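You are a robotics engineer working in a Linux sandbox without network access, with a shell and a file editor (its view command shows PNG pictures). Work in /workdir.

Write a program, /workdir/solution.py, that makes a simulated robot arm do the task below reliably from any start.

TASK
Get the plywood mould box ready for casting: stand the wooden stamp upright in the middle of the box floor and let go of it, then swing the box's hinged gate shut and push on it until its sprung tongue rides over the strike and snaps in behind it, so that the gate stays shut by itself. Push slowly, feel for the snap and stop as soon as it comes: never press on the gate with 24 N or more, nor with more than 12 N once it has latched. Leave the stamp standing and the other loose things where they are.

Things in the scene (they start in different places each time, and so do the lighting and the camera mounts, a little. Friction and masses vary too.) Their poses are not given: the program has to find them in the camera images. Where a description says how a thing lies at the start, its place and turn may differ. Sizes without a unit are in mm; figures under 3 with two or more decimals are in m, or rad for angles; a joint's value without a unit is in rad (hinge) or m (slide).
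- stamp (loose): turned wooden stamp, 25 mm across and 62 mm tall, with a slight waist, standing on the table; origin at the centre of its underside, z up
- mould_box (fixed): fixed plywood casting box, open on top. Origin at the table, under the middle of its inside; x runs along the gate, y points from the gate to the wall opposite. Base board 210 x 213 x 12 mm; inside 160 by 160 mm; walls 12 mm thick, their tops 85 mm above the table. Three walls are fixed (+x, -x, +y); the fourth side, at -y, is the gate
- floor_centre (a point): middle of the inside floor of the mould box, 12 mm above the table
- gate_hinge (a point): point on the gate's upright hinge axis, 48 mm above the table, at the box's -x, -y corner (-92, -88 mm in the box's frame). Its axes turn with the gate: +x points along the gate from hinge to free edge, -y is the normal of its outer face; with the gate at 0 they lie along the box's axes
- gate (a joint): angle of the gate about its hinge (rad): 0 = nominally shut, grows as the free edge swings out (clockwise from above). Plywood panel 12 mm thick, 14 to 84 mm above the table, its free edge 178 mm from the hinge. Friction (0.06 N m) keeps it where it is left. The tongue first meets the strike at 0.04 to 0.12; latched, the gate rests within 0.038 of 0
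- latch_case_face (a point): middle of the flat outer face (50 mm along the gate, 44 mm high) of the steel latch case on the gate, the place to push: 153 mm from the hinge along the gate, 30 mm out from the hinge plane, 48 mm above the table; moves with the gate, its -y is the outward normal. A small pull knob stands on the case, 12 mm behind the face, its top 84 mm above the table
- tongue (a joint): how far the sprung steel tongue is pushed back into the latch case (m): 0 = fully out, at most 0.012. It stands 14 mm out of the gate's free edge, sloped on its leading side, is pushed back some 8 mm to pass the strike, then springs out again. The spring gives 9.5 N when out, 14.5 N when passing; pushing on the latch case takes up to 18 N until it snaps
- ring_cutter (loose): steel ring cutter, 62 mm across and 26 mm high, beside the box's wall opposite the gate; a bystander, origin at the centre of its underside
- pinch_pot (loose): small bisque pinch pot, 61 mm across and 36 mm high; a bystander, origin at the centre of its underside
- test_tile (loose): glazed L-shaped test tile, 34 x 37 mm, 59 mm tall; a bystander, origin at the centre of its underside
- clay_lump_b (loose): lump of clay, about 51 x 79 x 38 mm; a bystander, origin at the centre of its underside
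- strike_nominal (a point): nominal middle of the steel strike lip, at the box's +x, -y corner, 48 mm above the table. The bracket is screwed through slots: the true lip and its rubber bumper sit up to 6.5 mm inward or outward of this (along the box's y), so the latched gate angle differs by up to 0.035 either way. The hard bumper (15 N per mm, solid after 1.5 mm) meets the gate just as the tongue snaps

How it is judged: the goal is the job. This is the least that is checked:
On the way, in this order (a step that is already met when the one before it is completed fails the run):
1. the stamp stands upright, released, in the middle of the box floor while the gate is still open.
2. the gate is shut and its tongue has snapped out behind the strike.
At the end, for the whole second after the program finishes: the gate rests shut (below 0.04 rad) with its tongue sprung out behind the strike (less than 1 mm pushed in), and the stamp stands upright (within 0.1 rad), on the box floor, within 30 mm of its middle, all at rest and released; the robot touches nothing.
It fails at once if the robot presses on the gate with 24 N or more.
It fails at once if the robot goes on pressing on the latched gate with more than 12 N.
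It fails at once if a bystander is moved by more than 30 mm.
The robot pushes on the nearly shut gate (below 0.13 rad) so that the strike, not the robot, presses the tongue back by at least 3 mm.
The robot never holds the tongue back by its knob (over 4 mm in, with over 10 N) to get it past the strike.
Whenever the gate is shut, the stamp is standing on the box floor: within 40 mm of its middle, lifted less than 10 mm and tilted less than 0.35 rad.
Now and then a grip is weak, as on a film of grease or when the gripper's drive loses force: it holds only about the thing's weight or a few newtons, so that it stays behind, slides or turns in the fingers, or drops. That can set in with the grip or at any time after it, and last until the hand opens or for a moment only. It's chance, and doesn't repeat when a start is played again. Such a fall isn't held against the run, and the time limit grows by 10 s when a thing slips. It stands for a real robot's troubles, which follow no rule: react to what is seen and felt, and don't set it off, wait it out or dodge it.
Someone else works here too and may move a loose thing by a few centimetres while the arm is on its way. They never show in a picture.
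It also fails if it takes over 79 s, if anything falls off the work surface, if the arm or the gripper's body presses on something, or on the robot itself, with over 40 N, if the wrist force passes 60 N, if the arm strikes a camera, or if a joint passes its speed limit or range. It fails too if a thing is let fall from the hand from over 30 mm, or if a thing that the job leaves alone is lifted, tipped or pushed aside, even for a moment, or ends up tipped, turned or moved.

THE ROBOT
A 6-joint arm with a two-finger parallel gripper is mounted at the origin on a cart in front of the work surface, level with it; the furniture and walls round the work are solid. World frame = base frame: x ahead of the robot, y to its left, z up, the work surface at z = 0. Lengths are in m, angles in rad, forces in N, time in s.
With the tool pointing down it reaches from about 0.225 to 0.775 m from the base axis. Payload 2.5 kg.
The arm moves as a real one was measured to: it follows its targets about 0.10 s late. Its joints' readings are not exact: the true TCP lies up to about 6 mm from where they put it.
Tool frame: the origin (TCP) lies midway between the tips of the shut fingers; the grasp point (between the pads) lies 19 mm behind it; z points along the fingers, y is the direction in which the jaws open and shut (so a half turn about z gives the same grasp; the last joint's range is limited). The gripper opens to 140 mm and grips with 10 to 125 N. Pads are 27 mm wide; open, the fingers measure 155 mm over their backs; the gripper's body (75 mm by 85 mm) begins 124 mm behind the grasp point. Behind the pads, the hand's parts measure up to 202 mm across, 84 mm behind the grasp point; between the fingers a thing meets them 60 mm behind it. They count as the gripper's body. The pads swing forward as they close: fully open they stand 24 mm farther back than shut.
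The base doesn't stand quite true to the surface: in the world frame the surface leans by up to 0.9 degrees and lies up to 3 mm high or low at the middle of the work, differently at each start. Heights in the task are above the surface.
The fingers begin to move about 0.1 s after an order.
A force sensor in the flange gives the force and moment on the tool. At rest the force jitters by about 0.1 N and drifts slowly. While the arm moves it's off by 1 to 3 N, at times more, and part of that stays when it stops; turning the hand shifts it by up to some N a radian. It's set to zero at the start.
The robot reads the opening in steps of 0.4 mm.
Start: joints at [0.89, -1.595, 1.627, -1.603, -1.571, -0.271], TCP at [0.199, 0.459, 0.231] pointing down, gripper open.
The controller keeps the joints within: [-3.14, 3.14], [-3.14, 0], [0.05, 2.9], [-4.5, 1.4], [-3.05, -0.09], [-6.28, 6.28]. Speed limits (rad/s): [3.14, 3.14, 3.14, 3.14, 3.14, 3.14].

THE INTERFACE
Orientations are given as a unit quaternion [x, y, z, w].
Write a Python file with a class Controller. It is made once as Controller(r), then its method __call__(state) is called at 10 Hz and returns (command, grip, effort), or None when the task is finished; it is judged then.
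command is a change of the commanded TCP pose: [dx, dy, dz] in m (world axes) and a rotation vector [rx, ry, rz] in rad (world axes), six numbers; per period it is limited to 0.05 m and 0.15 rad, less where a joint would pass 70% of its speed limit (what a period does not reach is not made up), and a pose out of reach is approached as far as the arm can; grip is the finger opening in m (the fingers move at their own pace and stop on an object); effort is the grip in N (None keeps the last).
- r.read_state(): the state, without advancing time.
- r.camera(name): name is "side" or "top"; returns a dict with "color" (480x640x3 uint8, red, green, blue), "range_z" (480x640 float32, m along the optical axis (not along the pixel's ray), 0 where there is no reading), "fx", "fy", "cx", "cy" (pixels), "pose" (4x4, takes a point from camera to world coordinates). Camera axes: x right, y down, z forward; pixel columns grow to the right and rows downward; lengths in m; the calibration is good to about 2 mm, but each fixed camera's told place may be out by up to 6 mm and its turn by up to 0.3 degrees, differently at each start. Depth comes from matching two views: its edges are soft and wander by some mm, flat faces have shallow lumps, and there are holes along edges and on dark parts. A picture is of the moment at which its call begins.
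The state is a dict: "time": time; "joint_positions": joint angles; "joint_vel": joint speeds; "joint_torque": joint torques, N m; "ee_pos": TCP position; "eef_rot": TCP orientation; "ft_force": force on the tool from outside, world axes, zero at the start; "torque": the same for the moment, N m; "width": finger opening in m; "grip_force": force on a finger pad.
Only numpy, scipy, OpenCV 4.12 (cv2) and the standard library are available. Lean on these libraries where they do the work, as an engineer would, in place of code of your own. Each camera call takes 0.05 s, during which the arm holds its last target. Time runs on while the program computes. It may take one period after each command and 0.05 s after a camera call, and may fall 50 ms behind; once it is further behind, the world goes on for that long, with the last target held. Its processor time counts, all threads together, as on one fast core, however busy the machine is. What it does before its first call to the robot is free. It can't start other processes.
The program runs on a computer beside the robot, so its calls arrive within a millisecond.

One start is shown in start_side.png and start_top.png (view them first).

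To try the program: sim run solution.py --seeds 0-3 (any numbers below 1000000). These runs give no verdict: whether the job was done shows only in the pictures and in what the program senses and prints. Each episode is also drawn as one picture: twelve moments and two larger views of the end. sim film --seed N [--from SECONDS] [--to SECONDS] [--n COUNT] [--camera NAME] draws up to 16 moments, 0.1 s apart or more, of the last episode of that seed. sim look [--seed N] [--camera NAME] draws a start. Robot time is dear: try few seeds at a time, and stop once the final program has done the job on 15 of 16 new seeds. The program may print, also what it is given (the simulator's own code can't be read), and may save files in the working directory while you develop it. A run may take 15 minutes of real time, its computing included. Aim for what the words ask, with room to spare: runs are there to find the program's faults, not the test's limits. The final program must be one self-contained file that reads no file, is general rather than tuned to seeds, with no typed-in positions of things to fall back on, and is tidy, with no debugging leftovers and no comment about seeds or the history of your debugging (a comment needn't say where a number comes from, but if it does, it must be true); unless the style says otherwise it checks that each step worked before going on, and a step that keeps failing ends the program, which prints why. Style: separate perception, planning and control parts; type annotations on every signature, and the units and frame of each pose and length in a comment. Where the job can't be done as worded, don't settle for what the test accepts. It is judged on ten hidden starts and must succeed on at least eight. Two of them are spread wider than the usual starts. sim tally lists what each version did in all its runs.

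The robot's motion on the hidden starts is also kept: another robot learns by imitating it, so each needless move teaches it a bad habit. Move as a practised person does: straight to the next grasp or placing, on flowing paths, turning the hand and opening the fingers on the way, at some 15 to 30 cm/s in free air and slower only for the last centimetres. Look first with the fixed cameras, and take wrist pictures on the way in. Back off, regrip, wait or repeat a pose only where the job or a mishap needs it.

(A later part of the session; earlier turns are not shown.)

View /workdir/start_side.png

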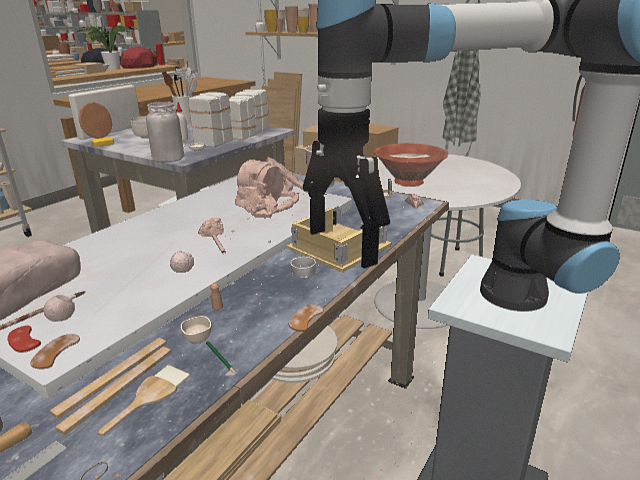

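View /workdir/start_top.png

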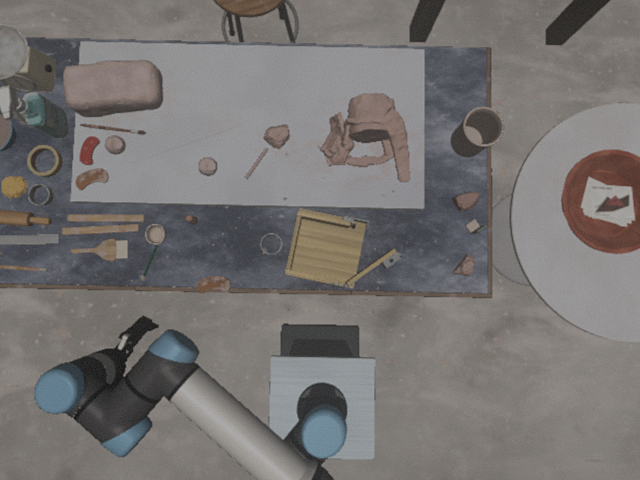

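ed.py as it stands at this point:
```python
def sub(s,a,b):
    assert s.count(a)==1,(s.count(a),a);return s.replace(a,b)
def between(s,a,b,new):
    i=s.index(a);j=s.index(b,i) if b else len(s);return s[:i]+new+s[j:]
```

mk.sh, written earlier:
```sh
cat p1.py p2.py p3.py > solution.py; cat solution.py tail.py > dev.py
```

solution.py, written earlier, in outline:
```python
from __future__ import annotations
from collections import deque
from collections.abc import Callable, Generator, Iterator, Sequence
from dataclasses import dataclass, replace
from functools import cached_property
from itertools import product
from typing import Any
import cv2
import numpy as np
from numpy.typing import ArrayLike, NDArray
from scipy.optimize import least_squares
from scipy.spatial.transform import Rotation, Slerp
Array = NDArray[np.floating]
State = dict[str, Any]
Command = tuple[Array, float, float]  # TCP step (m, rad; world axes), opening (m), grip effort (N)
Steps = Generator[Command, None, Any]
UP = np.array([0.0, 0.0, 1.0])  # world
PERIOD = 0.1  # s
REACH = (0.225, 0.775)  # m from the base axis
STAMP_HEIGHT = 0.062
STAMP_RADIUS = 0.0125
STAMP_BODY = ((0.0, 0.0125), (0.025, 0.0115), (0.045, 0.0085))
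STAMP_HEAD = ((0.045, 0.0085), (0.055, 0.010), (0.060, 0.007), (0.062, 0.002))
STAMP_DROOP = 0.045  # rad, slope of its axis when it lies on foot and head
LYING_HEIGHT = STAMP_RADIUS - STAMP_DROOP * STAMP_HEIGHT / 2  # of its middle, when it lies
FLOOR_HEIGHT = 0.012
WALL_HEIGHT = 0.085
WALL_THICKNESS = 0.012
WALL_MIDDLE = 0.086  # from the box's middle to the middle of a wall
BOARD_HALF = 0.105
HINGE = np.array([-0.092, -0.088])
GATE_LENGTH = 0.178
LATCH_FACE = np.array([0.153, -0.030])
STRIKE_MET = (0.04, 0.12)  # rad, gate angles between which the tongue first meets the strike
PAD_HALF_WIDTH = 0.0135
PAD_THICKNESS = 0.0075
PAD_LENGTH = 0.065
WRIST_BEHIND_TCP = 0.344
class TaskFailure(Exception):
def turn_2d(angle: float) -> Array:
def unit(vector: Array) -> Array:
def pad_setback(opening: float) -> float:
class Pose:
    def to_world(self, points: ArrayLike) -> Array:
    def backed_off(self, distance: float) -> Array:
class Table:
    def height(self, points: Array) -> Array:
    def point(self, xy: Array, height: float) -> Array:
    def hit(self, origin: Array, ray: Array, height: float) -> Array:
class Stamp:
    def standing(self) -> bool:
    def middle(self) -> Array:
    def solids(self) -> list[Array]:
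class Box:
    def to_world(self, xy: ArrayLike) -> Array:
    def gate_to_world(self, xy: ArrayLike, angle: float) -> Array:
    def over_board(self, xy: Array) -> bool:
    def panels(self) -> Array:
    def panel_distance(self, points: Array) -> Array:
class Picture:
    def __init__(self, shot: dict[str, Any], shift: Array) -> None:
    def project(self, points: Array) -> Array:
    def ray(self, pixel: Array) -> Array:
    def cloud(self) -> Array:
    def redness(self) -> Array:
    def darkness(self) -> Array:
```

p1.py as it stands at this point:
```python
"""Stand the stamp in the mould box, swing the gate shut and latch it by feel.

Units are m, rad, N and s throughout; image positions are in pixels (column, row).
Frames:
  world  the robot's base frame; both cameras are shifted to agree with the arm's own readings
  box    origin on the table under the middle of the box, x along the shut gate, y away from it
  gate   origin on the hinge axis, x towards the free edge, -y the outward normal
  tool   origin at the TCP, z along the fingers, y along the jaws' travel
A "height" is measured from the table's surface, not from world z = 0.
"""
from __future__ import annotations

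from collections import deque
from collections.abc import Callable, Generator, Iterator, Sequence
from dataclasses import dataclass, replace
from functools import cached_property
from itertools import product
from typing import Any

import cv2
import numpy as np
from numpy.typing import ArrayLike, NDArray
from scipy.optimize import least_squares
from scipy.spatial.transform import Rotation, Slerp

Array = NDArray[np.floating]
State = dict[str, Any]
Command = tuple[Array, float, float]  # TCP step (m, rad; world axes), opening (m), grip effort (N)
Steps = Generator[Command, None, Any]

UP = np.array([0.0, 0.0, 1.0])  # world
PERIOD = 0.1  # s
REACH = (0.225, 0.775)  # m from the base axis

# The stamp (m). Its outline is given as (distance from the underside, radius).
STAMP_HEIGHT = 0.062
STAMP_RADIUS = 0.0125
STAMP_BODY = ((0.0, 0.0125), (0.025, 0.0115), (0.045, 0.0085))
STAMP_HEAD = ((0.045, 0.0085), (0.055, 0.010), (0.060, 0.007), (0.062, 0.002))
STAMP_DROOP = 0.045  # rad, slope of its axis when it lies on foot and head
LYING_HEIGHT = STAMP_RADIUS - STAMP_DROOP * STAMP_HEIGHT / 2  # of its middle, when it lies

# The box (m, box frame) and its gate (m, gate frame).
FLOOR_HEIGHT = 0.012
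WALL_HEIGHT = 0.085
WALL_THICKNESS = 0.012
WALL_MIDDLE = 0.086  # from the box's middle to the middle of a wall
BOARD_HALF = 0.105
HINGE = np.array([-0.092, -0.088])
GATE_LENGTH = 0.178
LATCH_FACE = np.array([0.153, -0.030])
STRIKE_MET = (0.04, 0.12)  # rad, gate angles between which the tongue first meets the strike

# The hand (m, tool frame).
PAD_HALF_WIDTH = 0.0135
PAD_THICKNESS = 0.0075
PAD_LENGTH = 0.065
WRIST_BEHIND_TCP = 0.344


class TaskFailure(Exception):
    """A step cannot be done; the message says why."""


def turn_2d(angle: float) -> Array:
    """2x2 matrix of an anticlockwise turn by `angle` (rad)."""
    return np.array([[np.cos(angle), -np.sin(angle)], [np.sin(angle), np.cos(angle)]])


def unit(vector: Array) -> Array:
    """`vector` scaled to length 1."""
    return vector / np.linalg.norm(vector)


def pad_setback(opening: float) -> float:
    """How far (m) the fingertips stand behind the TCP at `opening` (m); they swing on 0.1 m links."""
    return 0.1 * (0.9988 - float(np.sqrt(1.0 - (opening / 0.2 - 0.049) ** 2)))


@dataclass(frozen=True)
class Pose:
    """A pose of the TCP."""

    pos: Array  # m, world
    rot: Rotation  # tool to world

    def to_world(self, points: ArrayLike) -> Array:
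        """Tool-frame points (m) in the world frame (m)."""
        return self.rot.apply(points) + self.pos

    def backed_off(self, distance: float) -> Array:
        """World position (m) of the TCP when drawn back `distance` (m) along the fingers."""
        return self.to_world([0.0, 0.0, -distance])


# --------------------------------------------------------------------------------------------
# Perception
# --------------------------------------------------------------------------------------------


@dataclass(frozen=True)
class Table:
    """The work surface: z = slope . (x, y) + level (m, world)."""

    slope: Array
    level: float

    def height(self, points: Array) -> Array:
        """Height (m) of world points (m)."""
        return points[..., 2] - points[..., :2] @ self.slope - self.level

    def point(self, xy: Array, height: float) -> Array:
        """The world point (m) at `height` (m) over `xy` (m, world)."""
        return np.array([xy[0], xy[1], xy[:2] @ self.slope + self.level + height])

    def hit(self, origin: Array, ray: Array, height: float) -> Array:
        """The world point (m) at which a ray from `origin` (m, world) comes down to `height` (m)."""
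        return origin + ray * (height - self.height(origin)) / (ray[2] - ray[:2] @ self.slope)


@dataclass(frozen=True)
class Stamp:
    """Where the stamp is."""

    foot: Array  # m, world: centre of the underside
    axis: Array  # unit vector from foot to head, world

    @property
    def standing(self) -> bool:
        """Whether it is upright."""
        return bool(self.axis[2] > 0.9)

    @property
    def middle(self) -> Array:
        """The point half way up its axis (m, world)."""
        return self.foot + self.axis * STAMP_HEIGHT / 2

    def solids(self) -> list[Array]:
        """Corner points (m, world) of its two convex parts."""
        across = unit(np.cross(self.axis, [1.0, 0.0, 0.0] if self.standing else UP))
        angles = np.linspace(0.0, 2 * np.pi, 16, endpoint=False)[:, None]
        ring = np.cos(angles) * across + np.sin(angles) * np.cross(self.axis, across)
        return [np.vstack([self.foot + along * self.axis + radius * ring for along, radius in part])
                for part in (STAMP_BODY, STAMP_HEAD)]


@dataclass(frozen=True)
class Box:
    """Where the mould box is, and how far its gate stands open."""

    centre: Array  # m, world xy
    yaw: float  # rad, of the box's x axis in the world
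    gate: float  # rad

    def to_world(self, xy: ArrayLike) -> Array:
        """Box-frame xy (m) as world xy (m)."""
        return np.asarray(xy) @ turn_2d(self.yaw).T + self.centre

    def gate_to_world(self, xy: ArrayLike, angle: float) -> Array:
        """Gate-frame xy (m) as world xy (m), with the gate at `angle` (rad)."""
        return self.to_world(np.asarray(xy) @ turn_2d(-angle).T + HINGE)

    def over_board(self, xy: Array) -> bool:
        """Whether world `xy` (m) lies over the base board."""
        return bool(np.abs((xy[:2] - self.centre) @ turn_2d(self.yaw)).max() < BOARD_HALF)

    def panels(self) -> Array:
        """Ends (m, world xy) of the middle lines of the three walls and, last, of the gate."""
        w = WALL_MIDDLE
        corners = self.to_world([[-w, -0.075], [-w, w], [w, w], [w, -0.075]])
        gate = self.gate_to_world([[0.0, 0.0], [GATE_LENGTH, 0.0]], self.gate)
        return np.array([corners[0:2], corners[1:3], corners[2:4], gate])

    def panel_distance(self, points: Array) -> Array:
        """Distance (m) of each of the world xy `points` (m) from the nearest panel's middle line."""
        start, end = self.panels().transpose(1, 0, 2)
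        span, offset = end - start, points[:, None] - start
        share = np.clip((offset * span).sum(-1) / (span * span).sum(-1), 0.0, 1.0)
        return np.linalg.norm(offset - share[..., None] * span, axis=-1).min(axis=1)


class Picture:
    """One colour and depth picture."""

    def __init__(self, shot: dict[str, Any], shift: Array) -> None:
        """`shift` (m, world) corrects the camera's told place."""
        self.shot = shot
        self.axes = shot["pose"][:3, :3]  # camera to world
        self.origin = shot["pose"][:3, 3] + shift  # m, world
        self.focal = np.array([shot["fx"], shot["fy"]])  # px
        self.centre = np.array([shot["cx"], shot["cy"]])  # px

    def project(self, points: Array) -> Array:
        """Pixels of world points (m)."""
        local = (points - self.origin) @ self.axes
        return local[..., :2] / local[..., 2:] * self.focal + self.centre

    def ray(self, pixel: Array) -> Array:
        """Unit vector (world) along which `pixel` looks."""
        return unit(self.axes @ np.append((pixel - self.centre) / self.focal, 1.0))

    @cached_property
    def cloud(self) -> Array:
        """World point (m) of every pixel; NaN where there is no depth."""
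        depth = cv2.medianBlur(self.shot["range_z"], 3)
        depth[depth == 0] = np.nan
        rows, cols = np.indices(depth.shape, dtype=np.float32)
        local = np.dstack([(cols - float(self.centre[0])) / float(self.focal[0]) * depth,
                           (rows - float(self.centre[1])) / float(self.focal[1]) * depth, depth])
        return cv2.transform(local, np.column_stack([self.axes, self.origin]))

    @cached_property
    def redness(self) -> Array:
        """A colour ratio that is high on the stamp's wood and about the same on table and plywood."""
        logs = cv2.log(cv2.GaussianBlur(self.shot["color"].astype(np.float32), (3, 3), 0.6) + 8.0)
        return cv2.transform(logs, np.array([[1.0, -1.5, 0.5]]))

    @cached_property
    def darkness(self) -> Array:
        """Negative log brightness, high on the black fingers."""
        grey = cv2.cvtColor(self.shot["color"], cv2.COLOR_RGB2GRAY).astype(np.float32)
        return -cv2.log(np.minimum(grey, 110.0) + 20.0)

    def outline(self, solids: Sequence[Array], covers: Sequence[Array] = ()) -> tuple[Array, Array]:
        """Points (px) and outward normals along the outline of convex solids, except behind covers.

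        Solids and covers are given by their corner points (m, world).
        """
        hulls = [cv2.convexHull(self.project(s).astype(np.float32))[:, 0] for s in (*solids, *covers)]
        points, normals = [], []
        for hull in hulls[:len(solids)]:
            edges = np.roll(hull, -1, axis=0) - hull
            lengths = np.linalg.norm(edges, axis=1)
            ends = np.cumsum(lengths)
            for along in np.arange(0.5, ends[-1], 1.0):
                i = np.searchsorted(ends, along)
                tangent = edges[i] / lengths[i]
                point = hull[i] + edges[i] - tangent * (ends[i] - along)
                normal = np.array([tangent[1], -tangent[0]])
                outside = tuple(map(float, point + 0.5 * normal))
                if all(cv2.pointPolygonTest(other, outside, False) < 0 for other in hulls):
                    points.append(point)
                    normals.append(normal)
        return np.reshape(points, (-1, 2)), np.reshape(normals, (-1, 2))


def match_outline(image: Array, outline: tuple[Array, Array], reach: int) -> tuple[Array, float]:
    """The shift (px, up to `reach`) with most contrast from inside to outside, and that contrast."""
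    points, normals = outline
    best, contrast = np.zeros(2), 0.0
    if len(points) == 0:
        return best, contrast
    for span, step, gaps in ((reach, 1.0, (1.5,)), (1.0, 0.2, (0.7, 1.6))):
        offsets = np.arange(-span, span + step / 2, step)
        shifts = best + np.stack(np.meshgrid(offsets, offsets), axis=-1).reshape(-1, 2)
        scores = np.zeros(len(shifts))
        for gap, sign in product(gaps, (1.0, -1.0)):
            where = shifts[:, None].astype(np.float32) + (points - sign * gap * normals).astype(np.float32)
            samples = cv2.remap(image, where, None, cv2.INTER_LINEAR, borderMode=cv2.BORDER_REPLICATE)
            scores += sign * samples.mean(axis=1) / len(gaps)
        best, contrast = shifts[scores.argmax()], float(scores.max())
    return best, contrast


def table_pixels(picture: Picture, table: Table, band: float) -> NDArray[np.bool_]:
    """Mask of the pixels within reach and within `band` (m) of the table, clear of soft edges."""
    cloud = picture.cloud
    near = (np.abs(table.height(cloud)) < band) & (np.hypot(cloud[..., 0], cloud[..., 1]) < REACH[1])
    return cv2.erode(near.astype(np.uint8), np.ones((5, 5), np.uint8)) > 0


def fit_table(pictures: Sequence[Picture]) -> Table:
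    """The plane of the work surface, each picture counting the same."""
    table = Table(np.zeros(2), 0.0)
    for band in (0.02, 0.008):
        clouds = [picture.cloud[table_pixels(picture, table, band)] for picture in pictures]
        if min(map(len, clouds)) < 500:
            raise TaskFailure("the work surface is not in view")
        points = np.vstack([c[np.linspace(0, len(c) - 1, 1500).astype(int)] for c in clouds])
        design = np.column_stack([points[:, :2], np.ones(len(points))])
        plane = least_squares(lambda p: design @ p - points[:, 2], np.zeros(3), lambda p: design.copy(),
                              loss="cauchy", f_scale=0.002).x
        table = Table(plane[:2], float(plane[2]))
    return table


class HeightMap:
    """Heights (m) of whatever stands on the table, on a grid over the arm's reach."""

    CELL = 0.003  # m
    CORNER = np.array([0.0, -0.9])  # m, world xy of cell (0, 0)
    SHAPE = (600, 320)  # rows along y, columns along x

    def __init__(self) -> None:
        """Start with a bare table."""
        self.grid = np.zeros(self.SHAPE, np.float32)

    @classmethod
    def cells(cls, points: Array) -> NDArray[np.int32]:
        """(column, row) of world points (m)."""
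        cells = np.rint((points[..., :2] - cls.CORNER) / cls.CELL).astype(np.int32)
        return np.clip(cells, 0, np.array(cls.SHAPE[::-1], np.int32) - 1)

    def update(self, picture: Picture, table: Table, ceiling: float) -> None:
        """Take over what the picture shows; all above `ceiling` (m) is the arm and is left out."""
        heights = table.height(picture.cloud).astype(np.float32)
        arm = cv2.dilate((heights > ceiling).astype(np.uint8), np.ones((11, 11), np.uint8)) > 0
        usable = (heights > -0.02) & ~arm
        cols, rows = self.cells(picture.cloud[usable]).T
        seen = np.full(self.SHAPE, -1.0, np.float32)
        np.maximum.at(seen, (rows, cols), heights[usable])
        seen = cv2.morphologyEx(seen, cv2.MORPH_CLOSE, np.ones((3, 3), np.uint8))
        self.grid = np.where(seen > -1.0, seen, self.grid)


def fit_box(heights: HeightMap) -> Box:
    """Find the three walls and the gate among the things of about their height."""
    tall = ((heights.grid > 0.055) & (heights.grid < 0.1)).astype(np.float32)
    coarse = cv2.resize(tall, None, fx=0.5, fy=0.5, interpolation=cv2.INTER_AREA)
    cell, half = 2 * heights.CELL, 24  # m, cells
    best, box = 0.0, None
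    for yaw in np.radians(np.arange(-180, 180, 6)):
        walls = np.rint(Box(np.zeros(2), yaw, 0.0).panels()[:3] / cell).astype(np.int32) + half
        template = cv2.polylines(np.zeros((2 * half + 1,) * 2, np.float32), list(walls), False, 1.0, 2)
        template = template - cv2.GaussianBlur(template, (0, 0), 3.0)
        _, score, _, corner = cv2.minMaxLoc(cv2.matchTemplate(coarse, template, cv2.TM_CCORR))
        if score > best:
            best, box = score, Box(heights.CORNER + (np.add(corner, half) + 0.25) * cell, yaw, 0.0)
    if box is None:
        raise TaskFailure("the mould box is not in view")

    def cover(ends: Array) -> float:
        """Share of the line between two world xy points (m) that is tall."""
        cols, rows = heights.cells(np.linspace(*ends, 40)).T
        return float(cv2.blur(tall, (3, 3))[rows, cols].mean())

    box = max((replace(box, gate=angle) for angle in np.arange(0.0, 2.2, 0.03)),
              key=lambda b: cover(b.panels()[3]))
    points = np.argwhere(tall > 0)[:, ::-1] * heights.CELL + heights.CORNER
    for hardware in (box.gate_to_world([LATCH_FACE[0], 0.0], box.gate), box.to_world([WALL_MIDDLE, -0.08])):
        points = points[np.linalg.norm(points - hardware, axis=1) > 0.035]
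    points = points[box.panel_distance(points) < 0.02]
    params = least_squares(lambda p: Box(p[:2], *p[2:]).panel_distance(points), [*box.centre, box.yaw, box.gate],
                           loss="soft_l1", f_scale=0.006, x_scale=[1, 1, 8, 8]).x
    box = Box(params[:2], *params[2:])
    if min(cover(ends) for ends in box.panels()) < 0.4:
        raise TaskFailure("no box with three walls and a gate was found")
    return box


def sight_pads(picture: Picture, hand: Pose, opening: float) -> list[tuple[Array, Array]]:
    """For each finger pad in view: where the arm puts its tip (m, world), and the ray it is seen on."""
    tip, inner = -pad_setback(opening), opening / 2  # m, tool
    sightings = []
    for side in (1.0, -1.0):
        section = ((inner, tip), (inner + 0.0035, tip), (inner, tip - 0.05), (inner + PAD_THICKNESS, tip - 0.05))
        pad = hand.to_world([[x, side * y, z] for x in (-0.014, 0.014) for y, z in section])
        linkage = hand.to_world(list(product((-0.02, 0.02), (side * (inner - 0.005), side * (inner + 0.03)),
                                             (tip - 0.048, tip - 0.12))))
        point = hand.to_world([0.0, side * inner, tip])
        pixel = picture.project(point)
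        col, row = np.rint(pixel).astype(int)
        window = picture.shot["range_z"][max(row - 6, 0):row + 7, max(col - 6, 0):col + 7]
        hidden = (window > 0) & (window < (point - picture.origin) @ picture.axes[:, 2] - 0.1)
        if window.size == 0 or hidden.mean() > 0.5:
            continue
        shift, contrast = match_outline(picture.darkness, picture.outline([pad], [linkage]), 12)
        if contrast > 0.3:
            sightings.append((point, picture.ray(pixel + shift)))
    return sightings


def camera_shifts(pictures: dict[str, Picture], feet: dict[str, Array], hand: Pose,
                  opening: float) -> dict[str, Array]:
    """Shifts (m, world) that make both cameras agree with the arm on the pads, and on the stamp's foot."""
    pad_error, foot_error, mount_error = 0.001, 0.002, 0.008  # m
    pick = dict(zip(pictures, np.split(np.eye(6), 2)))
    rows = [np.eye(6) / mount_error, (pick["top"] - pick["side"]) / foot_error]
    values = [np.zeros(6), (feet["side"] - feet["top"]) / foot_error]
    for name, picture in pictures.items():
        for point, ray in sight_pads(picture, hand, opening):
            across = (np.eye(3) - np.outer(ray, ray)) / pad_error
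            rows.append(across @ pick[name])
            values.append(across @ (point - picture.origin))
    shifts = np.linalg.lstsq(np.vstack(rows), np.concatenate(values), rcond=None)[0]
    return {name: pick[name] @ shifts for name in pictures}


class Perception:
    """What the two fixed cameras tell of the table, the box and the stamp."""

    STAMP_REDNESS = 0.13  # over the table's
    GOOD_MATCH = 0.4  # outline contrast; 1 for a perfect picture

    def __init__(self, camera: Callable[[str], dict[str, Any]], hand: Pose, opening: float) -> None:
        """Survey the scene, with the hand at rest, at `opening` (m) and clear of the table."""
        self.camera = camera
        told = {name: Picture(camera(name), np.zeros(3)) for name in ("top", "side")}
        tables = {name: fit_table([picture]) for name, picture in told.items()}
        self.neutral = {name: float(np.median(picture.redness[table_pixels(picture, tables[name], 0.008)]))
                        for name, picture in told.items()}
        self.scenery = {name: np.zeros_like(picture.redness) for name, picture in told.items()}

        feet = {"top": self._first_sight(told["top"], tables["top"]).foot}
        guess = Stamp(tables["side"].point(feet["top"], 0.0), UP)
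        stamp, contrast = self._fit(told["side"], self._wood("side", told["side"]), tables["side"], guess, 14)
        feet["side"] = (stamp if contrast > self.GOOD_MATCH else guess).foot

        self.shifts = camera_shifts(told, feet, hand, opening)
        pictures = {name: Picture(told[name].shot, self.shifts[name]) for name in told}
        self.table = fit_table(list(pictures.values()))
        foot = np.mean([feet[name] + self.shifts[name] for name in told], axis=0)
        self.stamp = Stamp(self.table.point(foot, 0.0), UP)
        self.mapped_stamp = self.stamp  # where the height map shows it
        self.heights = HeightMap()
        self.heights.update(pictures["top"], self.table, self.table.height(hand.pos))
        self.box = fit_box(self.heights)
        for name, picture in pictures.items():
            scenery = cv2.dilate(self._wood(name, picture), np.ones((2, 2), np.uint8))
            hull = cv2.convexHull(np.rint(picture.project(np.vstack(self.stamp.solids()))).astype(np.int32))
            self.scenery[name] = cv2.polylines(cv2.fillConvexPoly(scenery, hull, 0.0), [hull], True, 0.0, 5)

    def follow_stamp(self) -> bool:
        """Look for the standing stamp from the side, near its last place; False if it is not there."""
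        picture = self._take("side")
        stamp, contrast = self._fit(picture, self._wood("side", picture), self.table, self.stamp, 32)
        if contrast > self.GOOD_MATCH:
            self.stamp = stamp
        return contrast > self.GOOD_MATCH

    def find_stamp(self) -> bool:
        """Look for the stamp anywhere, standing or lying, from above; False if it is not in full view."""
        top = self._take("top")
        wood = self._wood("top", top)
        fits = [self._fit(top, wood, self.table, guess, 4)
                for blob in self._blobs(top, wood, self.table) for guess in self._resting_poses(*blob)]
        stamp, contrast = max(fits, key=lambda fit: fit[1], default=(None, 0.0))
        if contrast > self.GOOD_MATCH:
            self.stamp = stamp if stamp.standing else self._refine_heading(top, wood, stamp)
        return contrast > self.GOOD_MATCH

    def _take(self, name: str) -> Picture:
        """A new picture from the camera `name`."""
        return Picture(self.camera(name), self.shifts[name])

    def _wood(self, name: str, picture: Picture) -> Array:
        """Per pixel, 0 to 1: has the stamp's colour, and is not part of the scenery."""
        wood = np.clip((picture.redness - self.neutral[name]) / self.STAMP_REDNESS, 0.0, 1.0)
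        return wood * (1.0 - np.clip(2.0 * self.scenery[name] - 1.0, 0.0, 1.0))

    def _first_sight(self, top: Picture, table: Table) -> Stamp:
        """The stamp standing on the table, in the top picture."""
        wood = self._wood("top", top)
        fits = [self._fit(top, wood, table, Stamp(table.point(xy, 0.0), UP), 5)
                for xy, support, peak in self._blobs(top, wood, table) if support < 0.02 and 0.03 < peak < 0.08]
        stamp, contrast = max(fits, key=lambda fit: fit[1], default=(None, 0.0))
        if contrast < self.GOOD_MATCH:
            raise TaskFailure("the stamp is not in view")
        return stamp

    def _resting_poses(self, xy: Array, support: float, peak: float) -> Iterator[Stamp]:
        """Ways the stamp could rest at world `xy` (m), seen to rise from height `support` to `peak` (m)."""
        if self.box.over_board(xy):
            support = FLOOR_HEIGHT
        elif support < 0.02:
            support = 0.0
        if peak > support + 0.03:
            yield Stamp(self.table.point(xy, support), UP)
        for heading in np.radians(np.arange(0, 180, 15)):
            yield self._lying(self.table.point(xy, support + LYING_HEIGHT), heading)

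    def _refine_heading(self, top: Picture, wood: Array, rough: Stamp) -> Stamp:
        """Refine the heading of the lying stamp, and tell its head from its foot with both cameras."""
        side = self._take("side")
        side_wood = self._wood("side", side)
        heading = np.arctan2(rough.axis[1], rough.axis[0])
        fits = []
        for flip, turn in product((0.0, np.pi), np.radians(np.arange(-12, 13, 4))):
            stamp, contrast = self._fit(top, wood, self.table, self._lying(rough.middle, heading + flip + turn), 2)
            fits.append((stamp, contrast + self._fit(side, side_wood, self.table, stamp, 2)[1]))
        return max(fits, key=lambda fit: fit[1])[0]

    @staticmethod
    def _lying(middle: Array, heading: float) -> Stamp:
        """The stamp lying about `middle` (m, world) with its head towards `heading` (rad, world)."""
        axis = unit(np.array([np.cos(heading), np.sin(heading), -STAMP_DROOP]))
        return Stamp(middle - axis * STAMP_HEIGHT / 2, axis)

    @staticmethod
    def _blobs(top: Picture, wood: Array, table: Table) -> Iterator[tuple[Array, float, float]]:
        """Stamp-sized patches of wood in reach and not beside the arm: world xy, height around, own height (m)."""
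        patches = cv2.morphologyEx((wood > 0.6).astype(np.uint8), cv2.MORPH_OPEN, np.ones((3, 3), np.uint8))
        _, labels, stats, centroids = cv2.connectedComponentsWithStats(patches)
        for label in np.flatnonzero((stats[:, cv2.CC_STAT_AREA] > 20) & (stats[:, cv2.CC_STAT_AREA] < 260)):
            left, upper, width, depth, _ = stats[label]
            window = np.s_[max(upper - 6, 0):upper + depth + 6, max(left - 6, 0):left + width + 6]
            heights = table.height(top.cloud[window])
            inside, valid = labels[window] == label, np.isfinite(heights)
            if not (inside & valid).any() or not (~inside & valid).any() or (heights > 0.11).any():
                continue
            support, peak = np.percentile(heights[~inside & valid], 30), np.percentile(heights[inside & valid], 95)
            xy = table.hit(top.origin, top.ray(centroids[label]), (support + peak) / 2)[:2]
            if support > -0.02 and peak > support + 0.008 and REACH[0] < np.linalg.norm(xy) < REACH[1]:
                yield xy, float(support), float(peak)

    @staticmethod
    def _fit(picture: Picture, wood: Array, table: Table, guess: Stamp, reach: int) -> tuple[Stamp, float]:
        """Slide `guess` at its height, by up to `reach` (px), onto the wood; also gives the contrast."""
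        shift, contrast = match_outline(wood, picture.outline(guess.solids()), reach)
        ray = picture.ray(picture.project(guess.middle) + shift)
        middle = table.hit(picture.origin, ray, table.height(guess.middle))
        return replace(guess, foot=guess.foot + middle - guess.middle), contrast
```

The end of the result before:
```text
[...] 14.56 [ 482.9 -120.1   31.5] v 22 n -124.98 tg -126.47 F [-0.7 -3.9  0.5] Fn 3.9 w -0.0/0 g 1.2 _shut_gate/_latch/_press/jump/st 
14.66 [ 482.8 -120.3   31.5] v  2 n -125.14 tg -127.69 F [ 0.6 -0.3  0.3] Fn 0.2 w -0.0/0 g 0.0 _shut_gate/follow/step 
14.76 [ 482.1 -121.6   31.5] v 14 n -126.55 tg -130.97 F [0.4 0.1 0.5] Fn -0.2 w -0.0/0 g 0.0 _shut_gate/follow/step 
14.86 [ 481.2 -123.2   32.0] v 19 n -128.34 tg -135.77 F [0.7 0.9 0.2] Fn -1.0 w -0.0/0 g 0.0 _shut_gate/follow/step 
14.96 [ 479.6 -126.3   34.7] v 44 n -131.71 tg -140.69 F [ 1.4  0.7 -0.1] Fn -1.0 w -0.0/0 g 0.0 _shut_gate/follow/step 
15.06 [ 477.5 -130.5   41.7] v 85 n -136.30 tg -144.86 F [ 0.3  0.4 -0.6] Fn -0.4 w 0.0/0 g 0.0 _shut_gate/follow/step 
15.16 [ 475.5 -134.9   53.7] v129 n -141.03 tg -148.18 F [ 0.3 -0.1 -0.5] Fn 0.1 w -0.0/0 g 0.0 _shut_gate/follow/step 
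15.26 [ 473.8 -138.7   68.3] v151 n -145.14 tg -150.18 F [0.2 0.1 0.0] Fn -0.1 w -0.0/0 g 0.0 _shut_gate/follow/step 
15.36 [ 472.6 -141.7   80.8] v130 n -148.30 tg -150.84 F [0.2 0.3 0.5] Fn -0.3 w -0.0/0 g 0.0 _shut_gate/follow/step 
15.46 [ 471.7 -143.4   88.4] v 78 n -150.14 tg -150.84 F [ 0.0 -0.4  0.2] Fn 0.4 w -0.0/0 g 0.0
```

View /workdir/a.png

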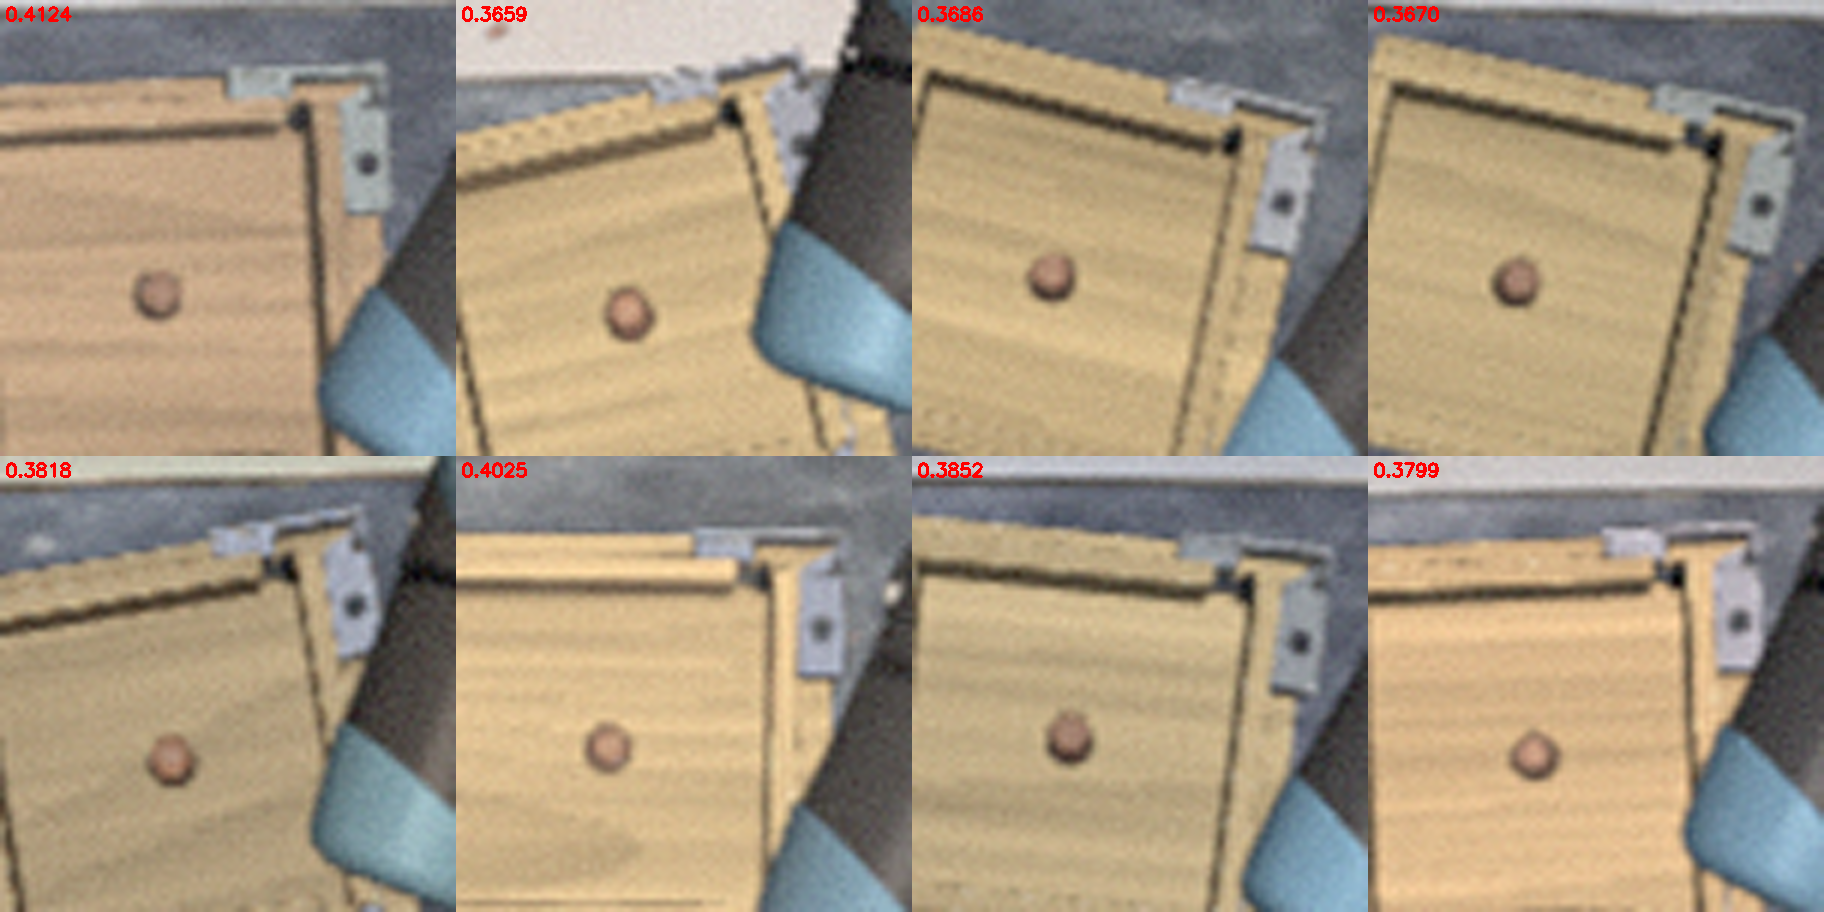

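```bash
cd /workdir; cat > t4.py <<'E'
import pickle,sys,numpy as np,glob
from solution import *
np.set_printoptions(precision=2,suppress=True,linewidth=200)
ims=[]
for f in sorted(glob.glob('data/r_*')):
    d=pickle.load(open(f,'rb'));sh=d['shots'];st=sh[0][1];q=[sh[0][2],sh[1][2]]
    P=Perception(lambda n:q.pop(0),Pose(st['ee_pos'],Rotation.from_quat(st['eef_rot'])),st['width'])
    c=[s for s in sh[2:] if s[0]=='top'][0][2];pic=Picture(c,P.shifts['top']);p0=Picture(sh[0][2],P.shifts['top']);p1=Picture(sh[1][2],P.shifts['side'])
    u,v=pic.project(P.table.point(P.box.centre+[0,-.004],.04)).round().astype(int);u0,v0=pic.project(P.stamp.middle).round().astype(int);u1,v1=p1.project(P.stamp.middle).round().astype(int)
    r=pic.redness-P.neutral['top'];r0=p0.redness-P.neutral['top']
    w=P._wood('top',pic);fits=[(g.standing,P._fit(pic,w,P.table,g,4)[1]) for b in P._blobs(pic,w,P.table) for g in P._resting_poses(*b)]
    print(f,'stamp0 %.2f side %.2f inbox %.2f ply %.2f sd %.3f'%(r0[v0-2:v0+3,u0-2:u0+3].mean(),p1.redness[v1-2:v1+3,u1-2:u1+3].mean()-P.neutral['side'],r[v-2:v+3,u-2:u+3].mean(),r0[v-9:v+9,u-9:u+9].mean(),r0[v-9:v+9,u-9:u+9].std()),len(fits),[max([c for s,c in fits if s==k],default=0).__round__(2) for k in(True,False)])
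    ims.append(cv2.resize(np.vstack([np.clip(r/.25,0,1)[v-20:v+20,u-20:u+20],w[v-20:v+20,u-20:u+20]])*255,None,fx=3,fy=3,interpolation=0))
cv2.imwrite('a.png',np.hstack(ims))
E
python3 t4.py
```

View /workdir/a.png

```text
data/r_0.3659.pkl stamp0 0.15 side 0.14 inbox 0.15 ply 0.00 sd 0.006 13 [0.81, 0.29]
data/r_0.3670.pkl stamp0 0.13 side 0.14 inbox 0.11 ply -0.02 sd 0.006 13 [0.7, 0.28]
data/r_0.3686.pkl stamp0 0.14 side 0.13 inbox 0.15 ply -0.00 sd 0.007 13 [0.78, 0.28]
data/r_0.3747.pkl stamp0 0.14 side 0.15 inbox 0.13 ply 0.03 sd 0.007 13 [0.6, 0.24]
data/r_0.3799.pkl stamp0 0.14 side 0.13 inbox 0.13 ply 0.02 sd 0.006 13 [0.6, 0.23]
data/r_0.3816.pkl stamp0 0.14 side 0.15 inbox 0.13 ply 0.00 sd 0.006 13 [0.74, 0.29]
data/r_0.3818.pkl stamp0 0.15 side 0.19 inbox 0.14 ply 0.01 sd 0.008 13 [0.78, 0.27]
data/r_0.3852.pkl stamp0 0.12 side 0.12 inbox 0.13 ply -0.02 sd 0.007 13 [0.76, 0.29]
data/r_0.3902.pkl stamp0 0.14 side 0.14 inbox 0.14 ply 0.05 sd 0.008 13 [0.46, 0.17]
data/r_0.3971.pkl stamp0 0.12 side 0.14 inbox 0.12 ply 0.03 sd 0.007 13 [0.5, 0.2]
data/r_0.3996.pkl stamp0 0.14 side 0.13 inbox 0.13 ply 0.02 sd 0.006 13 [0.65, 0.25]
data/r_0.4025.pkl stamp0 0.15 side 0.11 inbox 0.12 ply 0.01 sd 0.006 13 [0.7, 0.26]
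data/r_0.4124.pkl stamp0 0.12 side 0.15 inbox 0.12 ply 0.05 sd 0.006 13 [0.37, 0.15]
data/r_0.4130.pkl stamp0 0.14 side 0.12 inbox 0.12 ply -0.02 sd 0.007 13 [0.78, 0.27]
data/r_0.4160.pkl stamp0 0.19 side 0.15 inbox 0.17 ply -0.02 sd 0.006 13 [0.85, 0.29]
[ WARN:0@3.014] global loadsave.cpp:1063 imwrite_ Unsupported depth image for selected encoder is fallbacked to CV_8U.
```

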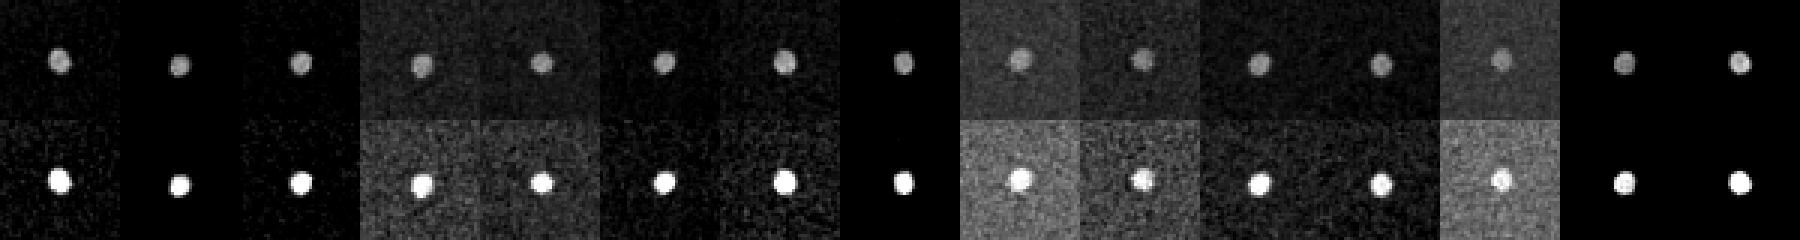

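```bash
cd /workdir; python3 - <<'E'
from ed import *
s=open('p1.py').read()
s=between(s,"    def redness(","    @cached_property\n    def darkness",'''    def tint(self) -> Array:
        """Per pixel log(red / green) and log(green / blue), which shading leaves much the same."""
        logs = cv2.log(cv2.GaussianBlur(self.shot["color"].astype(np.float32), (3, 3), 0.7) + 3.0)
        return cv2.transform(logs, np.array([[1.0, -1.0, 0.0], [0.0, 1.0, -1.0]]))

''')
s=sub(s,'''    def outline(self, solids''','''    def mask(self, points: Array, border: int) -> NDArray[np.bool_]:
        """The pixels covered by the hull of world points (m), grown (or shrunk) by `border` (px)."""
        hull = cv2.convexHull(np.rint(self.project(points)).astype(np.int32))
        mask = cv2.fillConvexPoly(np.zeros(self.shot["range_z"].shape, np.uint8), hull, 1)
        return cv2.polylines(mask, [hull], True, int(border > 0), 2 * abs(border) - 1) > 0

    def outline(self, solids''')
s=sub(s,'''class Perception:
''','''@dataclass(frozen=True)
class WoodFilter:
    """Marks the pixels whose tint is nearer the stamp's than the background's was."""

    tint: Array  # of the stamp
    background: Array | float  # per pixel, how far the background's tint is from it

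    @classmethod
    def expected(cls, picture: Picture, table: Table) -> WoodFilter:
        """For a first look: wood is browner than the table by about a known amount."""
        browner = np.array([0.3, 0.25])
        return cls(np.median(picture.tint[table_pixels(picture, table, 0.008)], axis=0) + browner,
                   float(np.linalg.norm(browner)))

    @classmethod
    def learnt(cls, picture: Picture, table: Table, stamp: Stamp) -> WoodFilter:
        """From a picture with `stamp` in it; everything else in the picture is background."""
        points = np.vstack(stamp.solids())
        wood = cls(np.median(picture.tint[picture.mask(points, -1)], axis=0), 0.0)
        background = np.minimum(wood.distance(picture), 0.35)
        background[picture.mask(points, 3)] = 0.35
        behind_arm = cv2.blur((table.height(picture.cloud) < 0.15).astype(np.float32), (5, 5)) < 0.7
        background[behind_arm] = 0.12  # as near as plywood, in case that is what stands there
        return replace(wood, background=background)

    def distance(self, picture: Picture) -> Array:
        """Per pixel, how far the tint is from the stamp's."""
        return cv2.magnitude(*cv2.split(picture.tint - self.tint.astype(np.float32)))

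    def __call__(self, picture: Picture) -> Array:
        """Per pixel, 0 for background up to 1 for the stamp's wood."""
        nearer = (self.background - self.distance(picture)) / np.maximum(self.background, 0.1)
        return np.clip(1.25 * nearer, 0.0, 1.0).astype(np.float32)


class Perception:
''')
s=sub(s,"    STAMP_REDNESS = 0.13  # over the table's\n","")
s=between(s,"        self.neutral = {","        feet[\"side\"] =",'''        wood = {name: WoodFilter.expected(picture, tables[name])(picture) for name, picture in told.items()}

        feet = {"top": self._first_sight(told["top"], wood["top"], tables["top"]).foot}
        guess = Stamp(tables["side"].point(feet["top"], 0.0), UP)
        stamp, contrast = self._fit(told["side"], wood["side"], tables["side"], guess, 14)
''')
s=between(s,"        for name, picture in pictures.items():\n            scenery","\n    def follow_stamp",'''        self.filters = {name: WoodFilter.learnt(picture, self.table, self.stamp) for name, picture in pictures.items()}
''')
s=between(s,"    def _wood(","        fits = [self._fit(top, wood, table, Stamp(",'''    def _first_sight(self, top: Picture, wood: Array, table: Table) -> Stamp:
        """The stamp standing on the table, in the top picture."""
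''')
import re
s=re.sub(r'self\._wood\(("\w+"), (\w+)\)',r'self.filters[\1](\2)',s)
open('p1.py','w').write(s)
E
sh mk.sh; cat > t4.py <<'E'
import pickle,sys,numpy as np,glob,time
from solution import *
np.set_printoptions(precision=1,suppress=True,linewidth=200)
ims=[];of=Perception._fit;L=[]
def fit(*a):
    r=of(*a);L.append((r[0].standing,round(r[1],2)));return r
Perception._fit=staticmethod(fit)
for f in sorted(glob.glob('data/r_*')):
    d=pickle.load(open(f,'rb'));sh=d['shots'];st=sh[0][1];q=[sh[0][2],sh[1][2]];L.clear()
    P=Perception(lambda n:q.pop(0),Pose(st['ee_pos'],Rotation.from_quat(st['eef_rot'])),st['width']);a=[c for _,c in L];L.clear();s0=P.stamp.foot
    q.append(sh[3][2]);t=time.process_time();P.follow_stamp();t=time.process_time()-t;b=L[0][1];L.clear();s1=P.stamp.foot
    c=[s for s in sh[2:] if s[0]=='top'][0][2];q+=[c,sh[-1][2]];P.find_stamp()
    print(f,a,'follow',b,(s1-s0)*1e3,'%.3f'%t,len(L),[max([c for s,c in L if s==k],default=0) for k in(True,False)],(P.shifts['top']-d['shifts']['top'])*1e3)
    if f[7:13] in('0.4124','0.4160'):
        p=Picture(sh[0][2],P.shifts['top'])
        ims.append(np.hstack([WoodFilter.expected(p,P.table)(p),P.filters['top'](Picture(c,P.shifts['top'])),P.filters['side'](Picture(sh[3][2],P.shifts['side']))])*255)
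cv2.imwrite('a.png',np.vstack(ims).astype('u1'))
E
OMP_NUM_THREADS=1 python3 t4.py
```

View /workdir/a.png

```text
data/r_0.3659.pkl [0.81, 0.87] follow 0.84 [ 0.2  1.2 -0. ] 0.019 13 [0.8, 0.29] [-0.1  0.1 -0.3]
data/r_0.3670.pkl [0.79, 0.75] follow 0.79 [1.7 0.1 0. ] 0.018 13 [0.73, 0.28] [ 0.1  0.  -0. ]
data/r_0.3686.pkl [0.31, 0.77, 0.79] follow 0.77 [ 0.9  1.6 -0. ] 0.019 13 [0.77, 0.27] [ 0. -0.  0.]
data/r_0.3747.pkl [0.8, 0.67] follow 0.77 [ 1.4 -0.2 -0. ] 0.018 13 [0.7, 0.26] [ 0.1  0.1 -0. ]
data/r_0.3799.pkl [0.76, 0.85] follow 0.87 [-12.3  22.   -0.2] 0.019 13 [0.72, 0.28] [ 0. -0.  0.]
data/r_0.3816.pkl [0.77, 0.83] follow 0.86 [17.9 -8.9  0. ] 0.020 13 [0.71, 0.27] [-0.1 -0.1  0. ]
data/r_0.3818.pkl [0.8, 0.85] follow 0.83 [ 9.7 13.2 -0.1] 0.019 13 [0.78, 0.27] [ 0.1  0.  -0. ]
data/r_0.3852.pkl [0.81, 0.83] follow 0.87 [-18.2 -10.4   0.2] 0.017 13 [0.77, 0.29] [ 0.1  0.1 -0. ]
data/r_0.3902.pkl [0.8, 0.87] follow 0.84 [-1.3  2.3  0. ] 0.019 13 [0.65, 0.24] [ 0.1  0.1 -0. ]
data/r_0.3971.pkl [0.68, 0.8] follow 0.81 [ 0.4  0.2 -0. ] 0.018 0 [0, 0] [ 0.1  0.1 -0. ]
data/r_0.3996.pkl [0.75, 0.26, 0.85] follow 0.85 [-0.3  1.9  0. ] 0.018 13 [0.72, 0.27] [-0.1 -0.   0. ]
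data/r_0.4025.pkl [0.72, 0.68] follow 0.61 [ 0.4  0.2 -0. ] 0.018 13 [0.69, 0.24] [ 0.  0. -0.]
data/r_0.4124.pkl [0.74, 0.86] follow 0.9 [-17.8 -27.7   0. ] 0.019 0 [0, 0] [-0.1 -0.   0. ]
data/r_0.4130.pkl [0.81, 0.77] follow 0.8 [ 0.2  1.2 -0. ] 0.017 13 [0.78, 0.27] [-0.   0.3 -0.8]
data/r_0.4160.pkl [0.79, 0.84] follow 0.86 [ 0.9 -0.4 -0. ] 0.018 13 [0.79, 0.27] [-0.  0. -0.]
```

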